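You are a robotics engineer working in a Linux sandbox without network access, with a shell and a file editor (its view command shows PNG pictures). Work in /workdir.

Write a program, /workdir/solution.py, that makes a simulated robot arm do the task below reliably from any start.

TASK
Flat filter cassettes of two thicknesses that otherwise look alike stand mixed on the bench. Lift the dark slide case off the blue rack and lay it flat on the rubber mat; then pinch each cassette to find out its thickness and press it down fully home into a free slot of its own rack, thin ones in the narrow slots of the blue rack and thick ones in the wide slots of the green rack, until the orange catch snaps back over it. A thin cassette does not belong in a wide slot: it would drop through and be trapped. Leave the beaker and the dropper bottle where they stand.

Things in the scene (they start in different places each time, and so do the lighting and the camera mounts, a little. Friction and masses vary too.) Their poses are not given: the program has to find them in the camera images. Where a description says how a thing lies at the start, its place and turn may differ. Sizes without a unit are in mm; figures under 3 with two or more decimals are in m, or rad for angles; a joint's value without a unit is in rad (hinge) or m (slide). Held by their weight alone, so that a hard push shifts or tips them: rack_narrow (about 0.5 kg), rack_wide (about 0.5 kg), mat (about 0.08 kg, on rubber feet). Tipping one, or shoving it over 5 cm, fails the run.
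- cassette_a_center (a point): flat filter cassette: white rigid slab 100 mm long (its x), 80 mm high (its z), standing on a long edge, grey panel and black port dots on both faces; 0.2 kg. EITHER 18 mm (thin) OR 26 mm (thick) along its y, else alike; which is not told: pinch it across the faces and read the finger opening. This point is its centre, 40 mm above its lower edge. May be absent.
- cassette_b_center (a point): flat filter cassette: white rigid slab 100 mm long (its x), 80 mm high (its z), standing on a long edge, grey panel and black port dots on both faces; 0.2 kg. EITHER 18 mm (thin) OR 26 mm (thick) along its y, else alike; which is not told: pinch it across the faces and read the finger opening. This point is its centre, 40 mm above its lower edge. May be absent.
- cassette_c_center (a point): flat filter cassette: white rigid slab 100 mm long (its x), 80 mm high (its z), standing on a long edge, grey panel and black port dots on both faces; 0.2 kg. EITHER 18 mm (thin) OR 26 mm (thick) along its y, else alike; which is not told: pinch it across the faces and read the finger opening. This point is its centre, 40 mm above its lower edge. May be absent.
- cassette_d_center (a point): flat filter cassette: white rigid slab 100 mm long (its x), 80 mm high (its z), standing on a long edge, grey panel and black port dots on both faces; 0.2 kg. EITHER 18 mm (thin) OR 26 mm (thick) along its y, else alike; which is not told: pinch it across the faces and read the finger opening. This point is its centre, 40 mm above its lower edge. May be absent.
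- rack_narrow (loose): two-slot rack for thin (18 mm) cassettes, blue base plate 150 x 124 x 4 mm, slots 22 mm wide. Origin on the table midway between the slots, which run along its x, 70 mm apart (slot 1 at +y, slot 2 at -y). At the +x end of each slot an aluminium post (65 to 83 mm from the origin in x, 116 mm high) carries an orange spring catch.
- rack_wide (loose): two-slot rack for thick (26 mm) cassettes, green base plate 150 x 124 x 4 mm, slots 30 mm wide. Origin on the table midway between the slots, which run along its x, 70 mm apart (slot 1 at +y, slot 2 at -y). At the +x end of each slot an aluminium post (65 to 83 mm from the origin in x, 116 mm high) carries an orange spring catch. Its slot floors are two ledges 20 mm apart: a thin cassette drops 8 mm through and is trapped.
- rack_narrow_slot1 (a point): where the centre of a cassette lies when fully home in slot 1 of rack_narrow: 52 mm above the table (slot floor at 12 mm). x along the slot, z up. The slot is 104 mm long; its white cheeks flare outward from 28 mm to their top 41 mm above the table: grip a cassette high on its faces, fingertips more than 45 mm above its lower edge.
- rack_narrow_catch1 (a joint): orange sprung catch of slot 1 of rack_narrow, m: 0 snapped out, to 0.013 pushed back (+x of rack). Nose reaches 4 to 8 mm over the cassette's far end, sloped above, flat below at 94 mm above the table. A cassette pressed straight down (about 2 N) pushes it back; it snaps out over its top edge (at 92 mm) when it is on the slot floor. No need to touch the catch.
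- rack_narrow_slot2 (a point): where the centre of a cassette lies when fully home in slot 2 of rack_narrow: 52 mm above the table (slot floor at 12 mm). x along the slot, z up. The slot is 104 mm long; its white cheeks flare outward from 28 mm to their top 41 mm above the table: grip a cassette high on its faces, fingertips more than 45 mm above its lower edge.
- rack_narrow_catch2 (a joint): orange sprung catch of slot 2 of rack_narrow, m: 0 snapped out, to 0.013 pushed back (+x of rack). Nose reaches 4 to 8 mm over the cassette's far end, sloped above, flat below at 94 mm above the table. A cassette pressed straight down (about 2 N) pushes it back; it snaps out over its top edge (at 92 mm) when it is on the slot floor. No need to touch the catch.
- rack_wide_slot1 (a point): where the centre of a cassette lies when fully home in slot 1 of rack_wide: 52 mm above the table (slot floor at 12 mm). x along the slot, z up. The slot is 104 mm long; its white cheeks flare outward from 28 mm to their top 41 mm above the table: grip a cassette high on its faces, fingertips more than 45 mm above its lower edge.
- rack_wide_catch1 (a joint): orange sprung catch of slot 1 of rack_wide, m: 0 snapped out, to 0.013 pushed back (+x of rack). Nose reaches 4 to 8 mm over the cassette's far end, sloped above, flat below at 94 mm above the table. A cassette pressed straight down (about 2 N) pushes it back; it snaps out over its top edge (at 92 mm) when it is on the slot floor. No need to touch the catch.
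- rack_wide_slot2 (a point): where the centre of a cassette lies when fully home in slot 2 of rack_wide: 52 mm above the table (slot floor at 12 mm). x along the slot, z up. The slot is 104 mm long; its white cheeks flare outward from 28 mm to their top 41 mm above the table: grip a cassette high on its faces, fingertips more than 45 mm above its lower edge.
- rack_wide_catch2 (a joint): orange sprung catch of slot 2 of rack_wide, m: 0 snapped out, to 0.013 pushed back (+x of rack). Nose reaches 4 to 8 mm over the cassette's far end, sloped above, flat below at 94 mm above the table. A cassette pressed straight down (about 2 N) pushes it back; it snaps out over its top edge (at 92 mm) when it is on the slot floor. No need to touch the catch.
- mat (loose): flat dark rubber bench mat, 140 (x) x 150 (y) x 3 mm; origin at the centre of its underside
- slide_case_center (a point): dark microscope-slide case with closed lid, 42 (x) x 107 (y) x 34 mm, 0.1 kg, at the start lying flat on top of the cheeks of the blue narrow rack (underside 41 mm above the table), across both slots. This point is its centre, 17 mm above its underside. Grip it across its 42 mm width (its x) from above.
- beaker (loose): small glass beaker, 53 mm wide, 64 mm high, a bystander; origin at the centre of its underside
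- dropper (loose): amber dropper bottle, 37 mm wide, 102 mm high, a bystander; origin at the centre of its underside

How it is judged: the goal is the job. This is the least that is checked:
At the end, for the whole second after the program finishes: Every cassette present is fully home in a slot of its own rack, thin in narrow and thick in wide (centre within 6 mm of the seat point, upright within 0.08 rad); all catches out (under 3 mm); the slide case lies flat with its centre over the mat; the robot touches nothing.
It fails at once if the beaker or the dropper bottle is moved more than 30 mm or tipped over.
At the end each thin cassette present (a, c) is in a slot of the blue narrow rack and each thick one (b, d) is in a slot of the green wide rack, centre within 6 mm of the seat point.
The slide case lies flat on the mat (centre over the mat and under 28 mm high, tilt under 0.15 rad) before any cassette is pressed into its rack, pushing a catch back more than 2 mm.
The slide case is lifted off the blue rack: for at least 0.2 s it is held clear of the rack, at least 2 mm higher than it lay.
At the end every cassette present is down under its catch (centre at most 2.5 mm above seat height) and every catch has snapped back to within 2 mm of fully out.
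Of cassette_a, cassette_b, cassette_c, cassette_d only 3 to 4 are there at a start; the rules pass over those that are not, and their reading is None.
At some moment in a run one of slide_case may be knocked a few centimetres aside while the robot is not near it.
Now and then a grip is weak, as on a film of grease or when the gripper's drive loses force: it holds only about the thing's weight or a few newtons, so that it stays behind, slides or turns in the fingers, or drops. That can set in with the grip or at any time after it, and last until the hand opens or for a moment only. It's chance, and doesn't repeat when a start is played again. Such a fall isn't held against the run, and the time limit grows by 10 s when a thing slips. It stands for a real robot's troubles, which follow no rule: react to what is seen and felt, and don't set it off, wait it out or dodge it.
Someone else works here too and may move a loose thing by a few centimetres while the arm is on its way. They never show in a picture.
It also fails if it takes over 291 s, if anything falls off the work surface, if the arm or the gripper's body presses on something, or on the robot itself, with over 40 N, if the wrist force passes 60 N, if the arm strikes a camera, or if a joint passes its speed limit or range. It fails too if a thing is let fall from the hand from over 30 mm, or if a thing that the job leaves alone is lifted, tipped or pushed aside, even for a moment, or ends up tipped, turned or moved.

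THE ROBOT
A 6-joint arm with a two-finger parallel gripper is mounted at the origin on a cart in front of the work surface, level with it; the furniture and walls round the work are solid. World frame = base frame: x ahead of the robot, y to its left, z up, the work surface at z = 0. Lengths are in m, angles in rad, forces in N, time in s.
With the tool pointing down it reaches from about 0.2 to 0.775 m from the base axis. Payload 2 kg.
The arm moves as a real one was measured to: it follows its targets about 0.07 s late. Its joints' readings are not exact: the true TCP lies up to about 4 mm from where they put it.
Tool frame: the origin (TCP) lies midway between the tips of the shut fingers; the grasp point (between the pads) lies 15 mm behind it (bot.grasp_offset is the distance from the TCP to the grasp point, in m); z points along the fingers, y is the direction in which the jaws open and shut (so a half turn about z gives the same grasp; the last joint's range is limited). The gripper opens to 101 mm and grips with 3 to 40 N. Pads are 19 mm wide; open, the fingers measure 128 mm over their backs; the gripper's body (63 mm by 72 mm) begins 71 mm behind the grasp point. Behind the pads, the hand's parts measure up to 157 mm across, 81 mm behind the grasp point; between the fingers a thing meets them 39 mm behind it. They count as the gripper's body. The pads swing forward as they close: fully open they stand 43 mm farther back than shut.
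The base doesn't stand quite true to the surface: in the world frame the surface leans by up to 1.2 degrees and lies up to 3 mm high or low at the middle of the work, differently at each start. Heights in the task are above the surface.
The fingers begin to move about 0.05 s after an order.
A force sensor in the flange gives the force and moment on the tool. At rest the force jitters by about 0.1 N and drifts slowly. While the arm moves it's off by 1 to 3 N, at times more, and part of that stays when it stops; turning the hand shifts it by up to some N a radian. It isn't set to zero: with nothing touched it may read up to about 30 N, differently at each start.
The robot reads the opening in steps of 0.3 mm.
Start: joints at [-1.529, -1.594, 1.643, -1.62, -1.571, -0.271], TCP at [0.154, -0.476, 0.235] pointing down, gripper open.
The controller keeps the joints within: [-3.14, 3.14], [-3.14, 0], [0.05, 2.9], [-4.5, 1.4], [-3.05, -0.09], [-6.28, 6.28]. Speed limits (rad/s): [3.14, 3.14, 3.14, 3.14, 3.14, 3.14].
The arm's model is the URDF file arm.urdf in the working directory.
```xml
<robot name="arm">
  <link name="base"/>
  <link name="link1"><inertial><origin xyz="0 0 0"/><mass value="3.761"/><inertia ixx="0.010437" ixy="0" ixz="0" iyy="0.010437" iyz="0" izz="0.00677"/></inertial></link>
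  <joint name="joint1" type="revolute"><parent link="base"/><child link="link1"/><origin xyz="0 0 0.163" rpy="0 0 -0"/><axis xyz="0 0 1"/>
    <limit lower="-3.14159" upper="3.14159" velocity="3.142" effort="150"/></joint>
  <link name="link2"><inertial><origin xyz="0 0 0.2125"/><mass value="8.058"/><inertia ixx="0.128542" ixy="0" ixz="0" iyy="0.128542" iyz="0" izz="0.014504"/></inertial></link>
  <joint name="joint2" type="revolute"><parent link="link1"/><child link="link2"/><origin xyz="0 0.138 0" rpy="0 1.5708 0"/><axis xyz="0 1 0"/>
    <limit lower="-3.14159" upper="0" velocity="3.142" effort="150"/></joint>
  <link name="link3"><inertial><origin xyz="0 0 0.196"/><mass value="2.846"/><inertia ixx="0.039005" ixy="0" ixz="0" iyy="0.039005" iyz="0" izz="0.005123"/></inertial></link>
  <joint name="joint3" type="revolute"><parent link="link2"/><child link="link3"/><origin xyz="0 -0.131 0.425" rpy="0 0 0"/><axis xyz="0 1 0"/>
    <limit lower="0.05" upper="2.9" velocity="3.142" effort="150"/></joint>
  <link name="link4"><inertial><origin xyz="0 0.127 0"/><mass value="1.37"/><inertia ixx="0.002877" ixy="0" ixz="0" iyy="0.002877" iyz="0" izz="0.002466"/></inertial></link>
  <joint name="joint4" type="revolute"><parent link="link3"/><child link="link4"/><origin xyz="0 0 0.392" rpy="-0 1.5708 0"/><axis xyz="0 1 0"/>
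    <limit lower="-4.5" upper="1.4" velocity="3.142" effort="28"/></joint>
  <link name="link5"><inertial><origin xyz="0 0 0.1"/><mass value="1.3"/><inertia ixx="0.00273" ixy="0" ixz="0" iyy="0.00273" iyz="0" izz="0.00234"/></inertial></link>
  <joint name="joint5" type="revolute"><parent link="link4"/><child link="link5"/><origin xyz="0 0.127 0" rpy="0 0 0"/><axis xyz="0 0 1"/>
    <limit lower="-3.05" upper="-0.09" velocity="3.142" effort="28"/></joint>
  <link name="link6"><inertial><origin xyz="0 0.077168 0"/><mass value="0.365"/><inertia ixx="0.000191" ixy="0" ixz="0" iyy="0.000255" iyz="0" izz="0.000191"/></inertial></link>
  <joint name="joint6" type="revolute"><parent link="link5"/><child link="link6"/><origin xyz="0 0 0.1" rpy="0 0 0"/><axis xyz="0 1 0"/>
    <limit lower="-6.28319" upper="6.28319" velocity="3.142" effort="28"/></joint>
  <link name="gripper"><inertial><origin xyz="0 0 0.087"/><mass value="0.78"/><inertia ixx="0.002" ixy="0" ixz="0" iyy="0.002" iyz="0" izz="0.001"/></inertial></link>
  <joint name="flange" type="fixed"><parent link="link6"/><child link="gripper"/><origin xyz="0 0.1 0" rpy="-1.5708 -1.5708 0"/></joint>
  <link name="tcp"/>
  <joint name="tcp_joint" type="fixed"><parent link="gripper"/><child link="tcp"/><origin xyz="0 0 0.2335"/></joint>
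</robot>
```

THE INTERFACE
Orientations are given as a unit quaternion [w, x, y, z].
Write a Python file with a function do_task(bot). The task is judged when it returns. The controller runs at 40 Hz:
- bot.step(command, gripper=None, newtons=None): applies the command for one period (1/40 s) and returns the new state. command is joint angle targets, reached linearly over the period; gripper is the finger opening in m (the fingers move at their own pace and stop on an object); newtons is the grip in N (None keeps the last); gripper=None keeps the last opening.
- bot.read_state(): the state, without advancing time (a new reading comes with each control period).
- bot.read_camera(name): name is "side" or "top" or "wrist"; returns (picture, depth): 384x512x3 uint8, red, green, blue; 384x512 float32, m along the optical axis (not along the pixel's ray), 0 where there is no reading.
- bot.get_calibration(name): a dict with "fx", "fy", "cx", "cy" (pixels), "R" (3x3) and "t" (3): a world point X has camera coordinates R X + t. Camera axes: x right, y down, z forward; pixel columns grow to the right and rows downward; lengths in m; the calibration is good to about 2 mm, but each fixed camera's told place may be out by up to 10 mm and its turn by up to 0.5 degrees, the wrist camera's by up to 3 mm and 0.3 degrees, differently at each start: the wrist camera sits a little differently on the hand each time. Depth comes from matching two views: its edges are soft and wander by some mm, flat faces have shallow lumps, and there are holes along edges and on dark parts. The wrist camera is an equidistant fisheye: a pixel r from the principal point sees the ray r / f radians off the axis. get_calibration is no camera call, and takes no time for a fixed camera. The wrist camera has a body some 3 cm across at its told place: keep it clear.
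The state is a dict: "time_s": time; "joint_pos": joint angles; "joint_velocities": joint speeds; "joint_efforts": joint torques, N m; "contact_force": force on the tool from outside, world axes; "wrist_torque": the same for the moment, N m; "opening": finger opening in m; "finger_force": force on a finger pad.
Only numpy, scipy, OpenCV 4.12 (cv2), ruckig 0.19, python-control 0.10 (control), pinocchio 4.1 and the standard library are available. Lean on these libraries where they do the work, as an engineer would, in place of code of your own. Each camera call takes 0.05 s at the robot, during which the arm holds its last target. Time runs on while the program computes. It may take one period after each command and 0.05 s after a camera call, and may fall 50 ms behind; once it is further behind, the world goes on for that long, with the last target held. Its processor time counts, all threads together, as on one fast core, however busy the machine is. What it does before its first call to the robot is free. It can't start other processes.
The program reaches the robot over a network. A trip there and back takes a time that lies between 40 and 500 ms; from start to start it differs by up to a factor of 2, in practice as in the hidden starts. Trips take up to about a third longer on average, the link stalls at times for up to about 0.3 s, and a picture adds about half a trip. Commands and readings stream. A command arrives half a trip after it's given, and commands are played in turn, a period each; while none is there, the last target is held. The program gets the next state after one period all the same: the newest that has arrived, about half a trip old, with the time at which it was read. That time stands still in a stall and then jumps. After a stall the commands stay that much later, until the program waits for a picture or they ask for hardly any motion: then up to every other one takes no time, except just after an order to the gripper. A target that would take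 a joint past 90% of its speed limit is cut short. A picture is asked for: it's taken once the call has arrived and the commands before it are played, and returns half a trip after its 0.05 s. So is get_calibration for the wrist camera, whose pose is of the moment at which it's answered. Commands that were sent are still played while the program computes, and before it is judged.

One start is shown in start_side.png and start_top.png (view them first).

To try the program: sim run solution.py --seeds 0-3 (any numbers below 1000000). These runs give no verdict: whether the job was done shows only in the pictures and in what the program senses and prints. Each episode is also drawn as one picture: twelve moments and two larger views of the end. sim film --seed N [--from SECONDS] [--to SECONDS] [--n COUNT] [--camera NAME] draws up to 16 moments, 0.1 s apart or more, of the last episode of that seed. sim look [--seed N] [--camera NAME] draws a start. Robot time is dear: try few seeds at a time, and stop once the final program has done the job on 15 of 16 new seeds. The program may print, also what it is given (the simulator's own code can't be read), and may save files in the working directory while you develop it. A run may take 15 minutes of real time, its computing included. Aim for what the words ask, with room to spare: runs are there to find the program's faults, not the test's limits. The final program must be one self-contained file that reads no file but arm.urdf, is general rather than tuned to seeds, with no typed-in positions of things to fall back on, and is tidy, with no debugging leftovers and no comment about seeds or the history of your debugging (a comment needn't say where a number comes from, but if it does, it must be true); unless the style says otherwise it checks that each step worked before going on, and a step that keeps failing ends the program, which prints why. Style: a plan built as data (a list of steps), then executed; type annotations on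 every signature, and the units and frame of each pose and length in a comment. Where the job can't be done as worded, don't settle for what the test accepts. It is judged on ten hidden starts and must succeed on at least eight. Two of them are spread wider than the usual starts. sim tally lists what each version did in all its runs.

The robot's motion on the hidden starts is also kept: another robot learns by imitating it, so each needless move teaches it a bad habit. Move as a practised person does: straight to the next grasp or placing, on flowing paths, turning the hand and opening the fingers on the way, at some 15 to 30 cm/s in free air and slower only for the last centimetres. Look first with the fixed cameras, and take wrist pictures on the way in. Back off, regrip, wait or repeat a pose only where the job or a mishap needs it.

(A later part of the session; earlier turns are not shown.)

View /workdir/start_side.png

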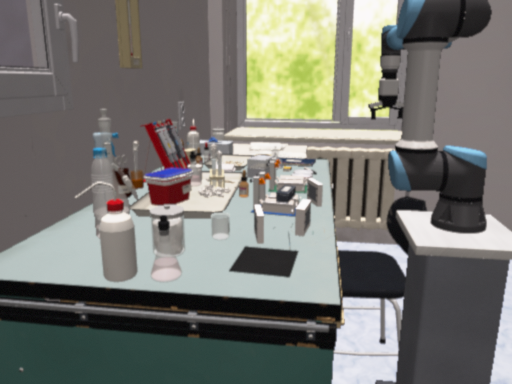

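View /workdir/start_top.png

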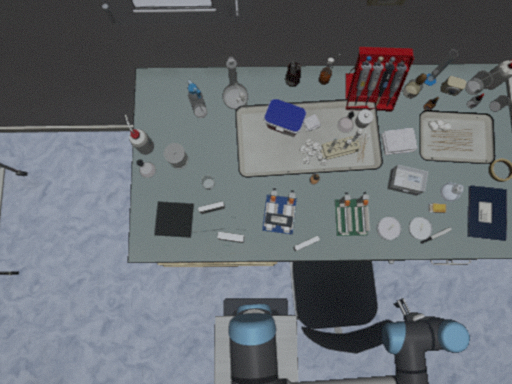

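```bash
cd /workdir; cat > dev/p1.py <<'E'
"""Clear the slide case onto the mat, then sort the filter cassettes into their racks.

Units are m, rad, N and s. A Pose is a 4x4 transform, in the world (robot base) frame unless
its comment names another. The frames of the things:
  bench     z = 0 on the work surface as one picture shows it, axes close to the world's
  rack      on the bench midway between the slots, x towards the posts, z up
  mat       centre of its underside, z up
  cassette  centre of its top edge, x along it, z up
  case      centre of its lid, x along its long side, z up
  hand      the tool frame turned half a turn about its x, so that z points up, away from the
            fingertips; the jaws move along y and the wrist camera sits on the +x side
"""
from __future__ import annotations

from collections.abc import Callable, Iterable
from dataclasses import dataclass, field
from typing import Any

import cv2
import numpy as np
import pinocchio as pin
from scipy.optimize import least_squares
from scipy.signal import lfilter
from scipy.spatial.transform import Rotation

Array = np.ndarray
Pose = np.ndarray
Box = tuple[float, float, float, float]  # x from, x to, y from, y to; m, frame of its thing

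# Sizes and heights in m, each in the frame of its own thing.
CASSETTE_LENGTH, CASSETTE_HEIGHT = 0.100, 0.080
THIN, THICK = 0.018, 0.026
CASE_LENGTH, CASE_WIDTH, CASE_HEIGHT = 0.107, 0.042, 0.034
MAT: Box = (-0.070, 0.070, -0.075, 0.075)
MAT_TOP = 0.003
PLATE: Box = (-0.062, 0.088, -0.062, 0.062)
PLATE_TOP, SLOT_FLOOR, CHEEK_TOP, CATCH_LEVEL, POST_TOP = 0.004, 0.012, 0.041, 0.107, 0.116
SLOT_Y = (0.035, -0.035)
POSTS: list[Box] = [(0.065, 0.083, y - 0.011, y + 0.011) for y in SLOT_Y]
CATCHES: list[Box] = [(0.046, 0.064, y - 0.008, y + 0.008) for y in SLOT_Y]
REACH = (0.20, 0.80)  # distances from the base axis between which things are looked for, m


class StepFailed(Exception):
    """A step's check showed that it did not work."""


# ---------------------------------------------------------------- geometry

def pose(x: float = 0.0, y: float = 0.0, z: float = 0.0,
         yaw: float = 0.0, pitch: float = 0.0, roll: float = 0.0) -> Pose:
    """A transform from a shift (m) and z-y-x angles (rad)."""
    result = np.eye(4)
    result[:3, :3] = pin.rpy.rpyToMatrix(roll, pitch, yaw)
    result[:3, 3] = x, y, z
    return result


def coordinates(frame: Pose) -> Array:
    """The six arguments that make pose() give this transform."""
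    return np.r_[frame[:3, 3], pin.rpy.matrixToRpy(np.ascontiguousarray(frame[:3, :3]))[::-1]]


def inverse(frame: Pose) -> Pose:
    return np.linalg.inv(frame)


def apply(frame: Pose, points: Array) -> Array:
    """Points (..., 3; m) given in `frame`, expressed in that frame's parent."""
    return points @ frame[:3, :3].T.astype(points.dtype) + frame[:3, 3].astype(points.dtype)


def wrap(angle: float) -> float:
    return (angle + np.pi) % (2 * np.pi) - np.pi


def distance(a: Pose, b: Pose) -> float:
    """Horizontal distance between two poses, m."""
    return float(np.linalg.norm(a[:2, 3] - b[:2, 3]))


def lean(a: Pose, b: Pose) -> float:
    """Angle between the z axes of two poses, rad."""
    return float(np.arccos(np.clip(a[:3, 2] @ b[:3, 2], -1, 1)))


def facing(frame: Pose, yaw: float) -> Pose:
    """The pose or its half-turned twin, whichever heads closer to `yaw` (rad, world)."""
    return frame if abs(wrap(coordinates(frame)[3] - yaw)) <= np.pi / 2 else frame @ pose(yaw=np.pi)


def inside(points: Array, box: Box, margin: float = 0.0) -> Array:
    """Which points (m, the box's frame) lie over the box grown by `margin` (m)."""
    x, y = points[..., 0], points[..., 1]
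    return (x > box[0] - margin) & (x < box[1] + margin) & (y > box[2] - margin) & (y < box[3] + margin)


def outline(box: Box, z: float) -> list[Array]:
    """The four edges (2x3 each; m, the box's frame) of a box at height z."""
    corners = np.array([[box[0], box[2], z], [box[1], box[2], z], [box[1], box[3], z], [box[0], box[3], z]])
    return [corners[[i, (i + 1) % 4]] for i in range(4)]


def fit_plane(points: Array, tolerance: float) -> Array:
    """(a, b, c) of the plane z = a x + b y + c, sloping under 45 degrees, that holds the most
    points (m) to within `tolerance` (m)."""
    points = points[::max(1, len(points) // 1500)].astype(float)
    design = np.c_[points[:, :2], np.ones(len(points))]
    triples = np.random.default_rng(0).integers(len(points), size=(60, 3))
    planes = (np.linalg.pinv(design[triples]) @ points[triples, 2:])[..., 0]
    support = (np.abs(design @ planes.T - points[:, 2:]) < tolerance).sum(axis=0)
    plane = planes[np.argmax(support * (np.hypot(planes[:, 0], planes[:, 1]) < 1))]
    for _ in range(3):
        near = np.abs(design @ plane - points[:, 2]) < tolerance
        plane = np.linalg.lstsq(design[near], points[near, 2], rcond=None)[0]
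    return plane


def plane_frame(plane: Array) -> Pose:
    """A frame on the plane z = a x + b y + c (m), with z along its normal."""
    a, b, c = plane
    return pose(z=c, pitch=-np.arctan(a), roll=np.arctan(b / np.hypot(1, a)))


# ---------------------------------------------------------------- seeing

class Camera:
    """The lens of the top (pinhole) or the wrist (equidistant fisheye) camera."""

    def __init__(self, calibration: dict[str, Any], fisheye: bool) -> None:
        self.fisheye = fisheye
        self.tolerance = 0.003 if fisheye else 0.008  # how far depth strays from a flat face, m
        self.focal = np.array([calibration["fx"], calibration["fy"]])  # pixels
        self.centre = np.array([calibration["cx"], calibration["cy"]])  # pixels
        self.told: Pose = np.eye(4)  # where the calibration puts the camera
        self.told[:3, :3] = np.transpose(calibration["R"])
        self.told[:3, 3] = -self.told[:3, :3] @ calibration["t"]
        slopes = (np.dstack(np.meshgrid(np.arange(512), np.arange(384))) - self.centre) / self.focal
        if fisheye:
            angle = np.maximum(np.linalg.norm(slopes, axis=2, keepdims=True), 1e-9)
            slopes *= np.tan(angle) / angle
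        self.rays = np.dstack([slopes, np.ones((384, 512))]).astype(np.float32)  # camera frame, z = 1

    def project(self, points: Array) -> Array:
        """Pixels of points (m, camera frame)."""
        if not self.fisheye:
            return points[..., :2] / points[..., 2:] * self.focal + self.centre
        radius = np.maximum(np.hypot(points[..., :1], points[..., 1:2]), 1e-9)
        return points[..., :2] / radius * np.arctan2(radius, points[..., 2:]) * self.focal + self.centre


@dataclass
class Face:
    """A flat rectangle seen from above."""
    pose: Pose  # its centre, x along its long side, z its normal
    length: float  # m
    width: float  # m
    height: float  # of its centre above the bench, m

    def measures(self, length: float, width: float, slack: float) -> bool:
        """Whether it has this size (m) to within `slack` (m)."""
        return abs(self.length - length) < 1.5 * slack and abs(self.width - width) < slack


class View:
    """One picture with its depth, levelled on the bench that it shows."""

    def __init__(self, camera: Camera, eye: Pose, picture: Array, depth: Array) -> None:
        self.camera, self.eye, self.picture, self.depth = camera, eye, picture, depth
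        self.valid = depth > 0
        self.world = apply(eye, camera.rays * depth[..., None])  # per pixel; m, world frame
        radius = np.hypot(self.world[..., 0], self.world[..., 1])
        self.in_reach = self.valid & (radius > REACH[0]) & (radius < REACH[1]) & (self.world[..., 0] > 0)
        ground = self.in_reach & (np.abs(self.world[..., 2]) < 0.035)
        if camera.fisheye:
            ground &= np.hypot(camera.rays[..., 0], camera.rays[..., 1]) < 0.8
        if ground.sum() < 1000:
            raise StepFailed("the bench is not in the picture")
        self.bench = plane_frame(fit_plane(self.world[ground], 0.7 * camera.tolerance))
        self.points = apply(inverse(self.bench), self.world)  # per pixel; m, bench frame
        self.height = self.points[..., 2]  # above the bench, m
        hue, saturation, value = cv2.split(cv2.cvtColor(picture, cv2.COLOR_RGB2HSV))
        level = self.in_reach & (np.abs(self.height) < camera.tolerance)
        self.brightness = value / np.float32(np.median(value[level]))  # the bench has 1
        vivid = (saturation > 90) & (self.brightness > 0.3)
        self.dark = (self.brightness < 0.55) & ~vivid
        self.colours = {"blue": vivid & (hue > 98) & (hue < 125),
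                        "green": vivid & (hue > 55) & (hue < 90),
                        "orange": vivid & (hue < 22) & (saturation > 140)}
        self.bare = level & ~vivid & ~self.dark

    def between(self, low: float, high: float) -> Array:
        """The pixels within reach that lie between two heights above the bench (m)."""
        return self.in_reach & (self.height > low) & (self.height < high)

    def pixels(self, frame: Pose, points: Array) -> Array:
        """Where points (m, given in `frame`) appear in the picture."""
        return self.camera.project(apply(inverse(self.eye) @ frame, points))

    def on_bench(self, frame: Pose) -> Pose:
        """The pose dropped onto this picture's bench and set upright."""
        x, y, _, yaw, _, _ = coordinates(inverse(self.bench) @ frame)
        return self.bench @ pose(x, y, 0.0, yaw)

    def faces(self, mask: Array) -> list[Face]:
        """The largest flat, upturned face in each patch of the mask."""
        kernel = np.ones((5, 5) if self.camera.fisheye else (2, 2), np.uint8)
        _, labels, stats, _ = cv2.connectedComponentsWithStats(mask.astype(np.uint8))
        found = []
        for label in 1 + np.flatnonzero(stats[1:, cv2.CC_STAT_AREA] > 15 * kernel.size):
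            left, top, columns, rows = stats[label, :4]
            window = np.s_[top:top + rows, left:left + columns]
            patch, points = labels[window] == label, self.points[window]
            frame = plane_frame(fit_plane(points[patch], 0.7 * self.camera.tolerance))
            local = apply(inverse(frame), points)
            flat = (patch & (np.abs(local[..., 2]) < self.camera.tolerance)).astype(np.uint8)
            flat = cv2.morphologyEx(cv2.morphologyEx(flat, cv2.MORPH_CLOSE, kernel), cv2.MORPH_OPEN, kernel)
            count, parts, part_stats, _ = cv2.connectedComponentsWithStats(flat)
            if count < 2:
                continue
            part = patch & (parts == 1 + np.argmax(part_stats[1:, cv2.CC_STAT_AREA]))
            spots = local[part & (np.abs(local[..., 2]) < self.camera.tolerance), :2]
            if len(spots) < 10 * kernel.size:
                continue
            (x, y), (length, width), degrees = cv2.minAreaRect(spots)
            if length < width:
                length, width, degrees = width, length, degrees + 90
            frame = frame @ pose(x, y, 0.0, np.radians(degrees))
            found.append(Face(self.bench @ frame, length, width, frame[2, 3]))
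        return found

    def match(self, layers: list[tuple[Array, float, list[Box]]], around: Pose, span: float,
              turns: Iterable[float]) -> tuple[Pose, float]:
        """Slide and turn a pattern over the bench, within `span` (m) of a pose.

        A layer is (evidence per pixel, height above the bench in m, boxes that collect it).
        Returns the best pose and the area of the evidence that it collects, m^2."""
        cell, half = 0.002, 45  # m; cells from the middle of the pattern to its border
        reach = half + int(span / cell)
        centre = self.on_bench(around)
        ticks = np.arange(-reach, reach + 1, dtype=np.float32) * cell
        grid = np.dstack(np.meshgrid(ticks, ticks))
        core = grid[reach - half:reach + half + 1, reach - half:reach + half + 1]
        maps, patterns = [], []
        for evidence, level, boxes in layers:
            spots = self.pixels(centre, np.dstack([grid, np.full_like(grid[..., 0], level)]))
            maps.append(cv2.remap(evidence.astype(np.float32), spots.astype(np.float32), None, cv2.INTER_LINEAR))
            patterns.append(np.any([inside(core, box) for box in boxes], axis=0).astype(np.float32))
        stack, pattern = np.dstack(maps), np.dstack(patterns)
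        best = (centre, -np.inf)
        for turn in turns:
            warp = cv2.getRotationMatrix2D((reach, reach), np.degrees(turn), 1.0)
            scores = cv2.matchTemplate(cv2.warpAffine(stack, warp, stack.shape[:2]), pattern, cv2.TM_CCORR)
            _, score, _, place = cv2.minMaxLoc(scores)
            if score * cell ** 2 > best[1]:
                x, y = (np.array(place) + half - reach) * cell
                best = (centre @ pose(yaw=turn) @ pose(x, y), score * cell ** 2)
        return best

    def fit_edges(self, edges: list[Array], guess: Pose, spread: Array) -> tuple[Pose, float]:
        """Refine a pose so that a thing's edges (2x3 each; m, its own frame) lie on the picture's.

        `spread` is how far each of the six coordinates of the guess may be out (m, rad).
        Returns the pose and the length of the edges that were found in their place, m."""
        pitch = 0.002  # between samples along an edge, m
        runs = [np.linspace(a, b, int(np.linalg.norm(b - a) / pitch) + 1)[1:-1] for a, b in edges]
        spots = np.vstack(runs)
        ahead = spots + 0.1 * np.vstack([np.gradient(run, axis=0) for run in runs])
        picture = self.picture.astype(np.float32)
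        nearest = cv2.erode(np.where(self.valid, self.depth, np.float32(9)), np.ones((5, 5), np.uint8))
        change, misses = np.zeros(6), np.ones(0)
        for search in (5.0, 3.0, 2.0):  # pixels to either side
            frame = guess @ pose(*change * spread)
            at = self.pixels(frame, spots)
            normal = (self.pixels(frame, ahead) - at)[:, ::-1] * [1, -1]
            normal /= np.linalg.norm(normal, axis=1, keepdims=True)
            offsets = np.arange(-search - 1, search + 1.1, 0.5)
            lines = (at[:, None] + offsets[:, None] * normal[:, None]).astype(np.float32)
            profile = cv2.remap(picture, lines, None, cv2.INTER_LINEAR, borderMode=cv2.BORDER_REPLICATE)
            contrast = np.linalg.norm(profile[:, 2:] - profile[:, :-2], axis=2)
            peak = 1 + np.argmax(contrast[:, 1:-1] * np.exp(-0.5 * (offsets[2:-2] / search) ** 2), axis=1)
            before, top, after = (contrast[np.arange(len(at)), peak + k] for k in (-1, 0, 1))
            shift = offsets[1 + peak] + 0.25 * (after - before) / np.maximum(2 * top - before - after, 1e-6)
            in_front = cv2.remap(nearest, at[None].astype(np.float32), None, cv2.INTER_NEAREST)[0]
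            visible = in_front > apply(inverse(self.eye) @ frame, spots)[:, 2] - 0.015
            use = visible & (top > 10) & (top >= np.maximum(before, after))
            seen, across, goal = spots[use], normal[use], at[use] + shift[use, None] * normal[use]

            def residuals(trial: Array) -> Array:
                miss = ((self.pixels(guess @ pose(*trial * spread), seen) - goal) * across).sum(axis=1)
                return np.r_[0.4 * np.arctan(miss / (0.3 * search)) * search, trial]

            change = least_squares(residuals, change, method="lm", max_nfev=40).x
            misses = np.abs(residuals(change)[:-6])
        return guess @ pose(*change * spread), pitch * np.count_nonzero(misses < 0.7)


def rack_edges(thickness: float) -> list[Array]:
    """Plate, post tops and cheek rims of the rack for this thickness (m, rack frame)."""
    rim = thickness / 2 + 0.0125
    cheeks = [np.array([[-0.046, y + side, CHEEK_TOP - 0.001], [0.046, y + side, CHEEK_TOP - 0.001]])
              for y in SLOT_Y for side in (rim, -rim)]
    return outline(PLATE, PLATE_TOP - 0.001) + [e for post in POSTS for e in outline(post, POST_TOP)] + cheeks


def match_rack(view: View, colour: str, around: Pose, span: float, turns: Iterable[float]) -> tuple[Pose, float]:
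    """The pose where the plate's colour and the catches fit best, and the area (m^2) that agrees."""
    plate = view.colours[colour] & view.between(-0.01, 0.04)
    catches = view.colours["orange"] & view.between(0.08, 0.13)
    layers = [(plate - 0.5 * view.bare, PLATE_TOP, [PLATE]), (4.0 * catches, CATCH_LEVEL, CATCHES)]
    return view.match(layers, around, span, turns)


def find_rack(view: View, colour: str) -> Pose:
    """Search the whole top view for a rack."""
    plate = view.colours[colour] & view.between(-0.01, 0.04)
    if plate.sum() > 40:
        middle = view.bench @ pose(*np.median(view.points[plate], axis=0))
        rough, _ = match_rack(view, colour, middle, 0.05, np.radians(np.arange(0, 360, 12)))
        rack, area = match_rack(view, colour, rough, 0.02, np.radians(np.arange(-9, 10, 1.5)))
        if area > 0.002:
            return rack
    raise StepFailed(f"the {colour} rack is not in sight")


def measure_rack(view: View, colour: str, thickness: float, guess: Pose) -> Pose:
    """The exact pose of a rack in a wrist view; it may have been moved since the guess."""
    rough, _ = match_rack(view, colour, guess, 0.07, np.radians(np.arange(-28, 29, 7)))
    rough, area = match_rack(view, colour, rough, 0.012, np.radians(np.arange(-6, 6.1, 1)))
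    spread = np.array([0.01, 0.01, 0.004, 0.1, 0.003, 0.003])
    rack, length = view.fit_edges(rack_edges(thickness), rough, spread)
    if area < 0.001 or length < 0.2:
        raise StepFailed(f"the {colour} rack is not where it was")
    return rack


def find_mat(view: View, guess: Pose | None) -> Pose:
    """The mat's pose: near the guess, or else at the largest dark patch of the bench."""
    rubber = view.dark & view.between(-0.015, 0.015)
    if guess is None:
        count, labels, stats, _ = cv2.connectedComponentsWithStats(rubber.astype(np.uint8))
        if count < 2:
            raise StepFailed("the mat is not in sight")
        patch = labels == 1 + np.argmax(stats[1:, cv2.CC_STAT_AREA])
        guess = view.bench @ pose(*np.median(view.points[patch], axis=0))
    layers = [(rubber - 1.0 * view.bare, MAT_TOP, [MAT])]
    mat, area = view.match(layers, guess, 0.07, np.radians(np.arange(-45, 45, 5)))
    if area < 0.006:
        raise StepFailed("the mat is not in sight")
    return mat


def find_cases(view: View) -> list[Face]:
    """The dark faces that have the size of the slide case's lid."""
    raised = view.between(0.02, 0.1)
    lid = np.zeros(raised.shape, np.uint8)
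    rims, _ = cv2.findContours((view.dark & raised).astype(np.uint8), cv2.RETR_EXTERNAL, cv2.CHAIN_APPROX_SIMPLE)
    cv2.drawContours(lid, rims, -1, 1, cv2.FILLED)  # takes in the white label
    slack = 0.005 + 1.5 * view.camera.tolerance
    return [face for face in view.faces(raised & (lid > 0)) if face.measures(CASE_LENGTH, CASE_WIDTH, slack)]


def find_standing(view: View) -> list[Pose]:
    """The cassettes that stand on the bench."""
    tops = view.faces(view.between(CASSETTE_HEIGHT - 0.016, CASSETTE_HEIGHT + 0.016) & ~view.dark)
    slack = 0.007 + view.camera.tolerance
    return [view.on_bench(top.pose) @ pose(z=CASSETTE_HEIGHT) for top in tops
            if top.measures(CASSETTE_LENGTH, (THIN + THICK) / 2, slack) and top.height < CASSETTE_HEIGHT + 0.007]


def find_held_top(view: View, hand: Pose, thickness: float) -> Face:
    """The top edge of the cassette that is between the fingers."""
    local = apply(inverse(hand), view.world)
    gap = inside(local, (-0.08, 0.08, -thickness / 2, thickness / 2), 0.004) & (np.abs(local[..., 2] - 0.02) < 0.05)
    tops = view.faces(view.valid & gap & ~view.dark & ~view.colours["orange"])
    tops = [top for top in tops if top.length > 0.04]
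    if not tops:
        raise StepFailed("no cassette is seen between the fingers")
    top = max(tops, key=lambda face: face.length)
    top.pose = facing(top.pose, coordinates(hand)[3])
    return top


def measure_held(view: View, hand: Pose, thickness: float) -> Pose:
    """The exact pose of the held cassette, in the hand frame."""
    top = find_held_top(view, hand, thickness)
    x, y, z, _, pitch, _ = coordinates(inverse(hand) @ top.pose @ pose(x=top.length / 2))
    guess = hand @ pose(x, y, z, pitch=pitch) @ pose(x=-CASSETTE_LENGTH / 2)
    end, side = CASSETTE_LENGTH / 2, thickness / 2
    edges = outline((-end, end, -side, side), 0.0)[:3]
    edges.append(np.array([[end, -side, -CASSETTE_HEIGHT], [end, side, -CASSETTE_HEIGHT]]))
    edges += [np.array([[end, s, 0.0], [end, s, -CASSETTE_HEIGHT]]) for s in (-side, side)]
    cassette, length = view.fit_edges(edges, guess, np.array([0.005, 0.005, 0.001, 0.01, 0.05, 0.01]))
    if length < 0.08:
        raise StepFailed("the held cassette cannot be made out")
    return inverse(hand) @ cassette
E
cat > dev/t1.py <<'E'
import sys,glob,pickle,time;sys.path.insert(0,'dev')
from p1 import *
np.set_printoptions(precision=4,suppress=True,linewidth=200)
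def draw(img,v,fr,edges,col,k):
    for a,b in edges:
        px=(v.pixels(fr,np.linspace(a,b,8))+.5)*k-.5
        cv2.polylines(img,[np.round(px*16).astype(np.int32)],False,col,1,cv2.LINE_AA,4)
def big(v,k): return cv2.resize(v.picture[...,::-1],None,fx=k,fy=k,interpolation=cv2.INTER_CUBIC)
if __name__=='__main__':
  out=[]
  for f in sorted(glob.glob('data/top_*'))+['data/cap0.pkl']:
    im,dp,c=pickle.load(open(f,'rb'))['top'];cam=Camera(c,False);t=time.process_time();v=View(cam,cam.told,im,dp);t1=time.process_time()-t
    img=big(v,2)
    for col,th in(('blue',THIN),('green',THICK)): r=find_rack(v,col);draw(img,v,r,rack_edges(th)[:12],(0,0,255),2)
    t2=time.process_time()-t
    draw(img,v,find_mat(v,None),outline(MAT,0),(0,255,255),2)
    cs=find_cases(v);ks=find_standing(v)
    print(round(t1,3),round(t2,3),round(time.process_time()-t,3),[(round(c.length,3),round(c.width,3),round(c.height,3)) for c in cs],len(ks))
    for c in cs: draw(img,v,c.pose,outline((-.053,.053,-.021,.021),0),(0,255,0),2)
    for k in ks: draw(img,v,k,outline((-.05,.05,-.011,.011),0),(255,0,255),2)
    out.append(img[280:550,240:840])
  cv2.imwrite('pics/v.png',np.vstack([np.hstack(out[i:i+3]) for i in range(0,21,3)]))
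E
cat > dev/t2.py <<'E'
from t1 import *
log,p=pickle.load(open('data/tour.pkl','rb'));out=[]
for i,(im,dp,c,s,T) in enumerate(p):
    cam=Camera(c,True);t=time.process_time();v=View(cam,cam.told,im,dp);img=big(v,3);print(i,round(time.process_time()-t,3))
    if i in(0,1,2,3,5,10,11):
        col,th,g=('blue',THIN,pose(.53,-.3)) if i<2 else('green',THICK,pose(.6,0.04))
        t=time.process_time();r=measure_rack(v,col,th,g);print('  rack',coordinates(r),coordinates(inverse(v.bench)@r)[2:],round(time.process_time()-t,3));draw(img,v,r,rack_edges(th),(0,0,255),3)
    for f in find_cases(v): print('  case',coordinates(f.pose),f.length,f.width,f.height)
    for f in find_standing(v): print('  cas',coordinates(f))
    if i>=8:
        H=T@pose(roll=np.pi);t=time.process_time();h=measure_held(v,H,THIN);print('  held',coordinates(h),round(time.process_time()-t,3),coordinates(inverse(H)@find_held_top(v,H,THIN).pose));draw(img,v,H@h,outline((-.05,.05,-.009,.009),0)+outline((-.05,.05,-.009,.009),-.08),(0,255,0),3)
    if i in(0,1,3,5,10,11): out.append(img[200:900,500:1150])
cv2.imwrite('pics/v2.png',np.vstack([np.hstack(out[i:i+3]) for i in range(0,6,3)]))
E
export OMP_NUM_THREADS=1 OPENBLAS_NUM_THREADS=1; python dev/t1.py; python dev/t2.py
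```

View /workdir/pics/v.png

View /workdir/pics/v2.png

```text
0.019 0.256 0.306 [] 2
0.014 0.243 0.291 [] 2
0.013 0.244 0.294 [] 1
0.014 0.242 0.289 [] 1
0.013 0.247 0.292 [] 0
0.013 0.243 0.291 [] 2
0.014 0.249 0.302 [] 2
0.014 0.244 0.293 [] 1
0.014 0.243 0.292 [] 2
0.013 0.241 0.287 [] 0
0.014 0.212 0.246 [] 1
0.009 0.168 0.201 [] 1
0 0.022
  rack [ 0.5104 -0.3284  0.0016 -0.1382 -0.0054  0.0095] [-0.0035 -0.1382  0.0026 -0.001 ] 0.066
  case [ 0.495  -0.332   0.0791  1.4207 -0.0098 -0.0087] 0.10551195591688156 0.04126568138599396 0.0741130923346101
1 0.017
  rack [ 0.5079 -0.3282 -0.0002 -0.1439  0.005   0.0131] [-0.0054 -0.144   0.0044  0.0013] 0.07
  case [ 0.4953 -0.3321  0.0792  1.4056 -0.0082  0.0067] 0.10501359403133392 0.042030591517686844 0.07409201295708728
  cas [ 0.5416 -0.1831  0.0869  1.4467 -0.0118  0.0004]
  cas [ 0.4911 -0.1074  0.0877  1.645  -0.0117 -0.0019]
2 0.015
  rack [ 0.6101  0.0134  0.0054 -0.1737  0.0033  0.0132] [-0.0039 -0.1738  0.0058 -0.0009] 0.065
  case [ 0.4924 -0.3271  0.0779  1.4177 -0.0134  0.0122] 0.10878385603427887 0.041156671941280365 0.07373507183141424
  cas [ 0.5383 -0.1844  0.0863  1.4356 -0.014  -0.003 ]
  cas [ 0.444   0.3166  0.0926  0.0169 -0.0051  0.0133]
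3 0.017
  rack [ 0.6102  0.0132  0.0058 -0.1752  0.0039  0.0122] [-0.0033 -0.1754  0.008  -0.0019] 0.07
  cas [ 0.5389 -0.1787  0.0861  1.4315 -0.0139 -0.0046]
  cas [ 0.4453  0.3184  0.092   3.1277  0.0063 -0.0132]
4 0.017
  case [ 0.4956 -0.1028  0.0502  1.6013 -0.0483 -1.531 ] 0.09546343237161636 0.049201637506484985 0.043713371007109814
  cas [ 0.5377 -0.1785  0.0855  1.4489 -0.0141 -0.0008]
  cas [ 0.4876 -0.1031  0.0864  1.6273 -0.0138 -0.0033]
  cas [ 0.4373  0.3155  0.0921  3.1119  0.0021 -0.014 ]
5 0.016
  rack [ 0.6109  0.0123  0.0072 -0.1816  0.0029 -0.0014] [-0.0016 -0.1816  0.0024 -0.0079] 0.071
  cas [ 0.4517  0.1458  0.0896  0.4118 -0.0032  0.0058]
6 0.016
  cas [ 0.4882 -0.1062  0.0869  1.6237 -0.005   0.0002]
7 0.017
  cas [ 0.4883 -0.1059  0.0864  1.6285 -0.0052  0.0003]
8 0.016
  cas [ 0.4902 -0.1053  0.0863  1.6153 -0.0058  0.0003]
  held [-0.0043  0.0008  0.0262  0.0001  0.0001  0.005 ] 0.024 [-0.0035 -0.0005  0.026   0.0141 -0.0021  0.0116]
9 0.015
  held [-0.0045  0.0007  0.0243  0.0003 -0.0217  0.0042] 0.023 [-0.0038  0.      0.0241  0.0015 -0.0262  0.0081]
10 0.016
  rack [ 0.6106  0.0154  0.0095 -0.1884  0.0015  0.0086] [ 0.0002 -0.1885  0.0044 -0.0061] 0.072
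  cas [ 0.5387 -0.1767  0.0863  1.4359 -0.0145 -0.0037]
  cas [ 0.457   0.15    0.0903  0.4327 -0.0109  0.0102]
  cas [ 0.445   0.318   0.0926  3.1359  0.0056 -0.0139]
  held [-0.0046  0.0008  0.0241 -0.0058 -0.0232  0.0056] 0.023 [-0.0042  0.0002  0.024  -0.0023 -0.0265  0.0091]
11 0.016
  rack [ 0.611   0.0136  0.0051 -0.1761 -0.002   0.0127] [-0.0044 -0.1761  0.002  -0.0018] 0.073
  case [ 0.4932 -0.3262  0.0781  1.4391 -0.0108  0.0039] 0.10493679344654083 0.04195784777402878 0.07396274526809572
  cas [ 0.5392 -0.178   0.0865  1.4314 -0.0144 -0.0045]
  cas [ 0.4525  0.1468  0.0903  0.4161 -0.0114  0.0098]
  cas [ 0.4444  0.3159  0.0926  3.1303  0.0063 -0.0137]
  held [-0.0047  0.0009  0.0237 -0.0029 -0.0225  0.0031] 0.022 [-0.0036 -0.      0.024   0.0082 -0.027   0.0022]
Traceback (most recent call last):
  File "/workdir/dev/t1.py", line 14, in <module>
    for col,th in(('blue',THIN),('green',THICK)): r=find_rack(v,col);draw(img,v,r,rack_edges(th)[:12],(0,0,255),2)
                                                    ~~~~~~~~~^^^^^^^
  File "/workdir/dev/p1.py", line 323, in find_rack
    raise StepFailed(f"the {colour} rack is not in sight")
p1.StepFailed: the green rack is not in sight
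```

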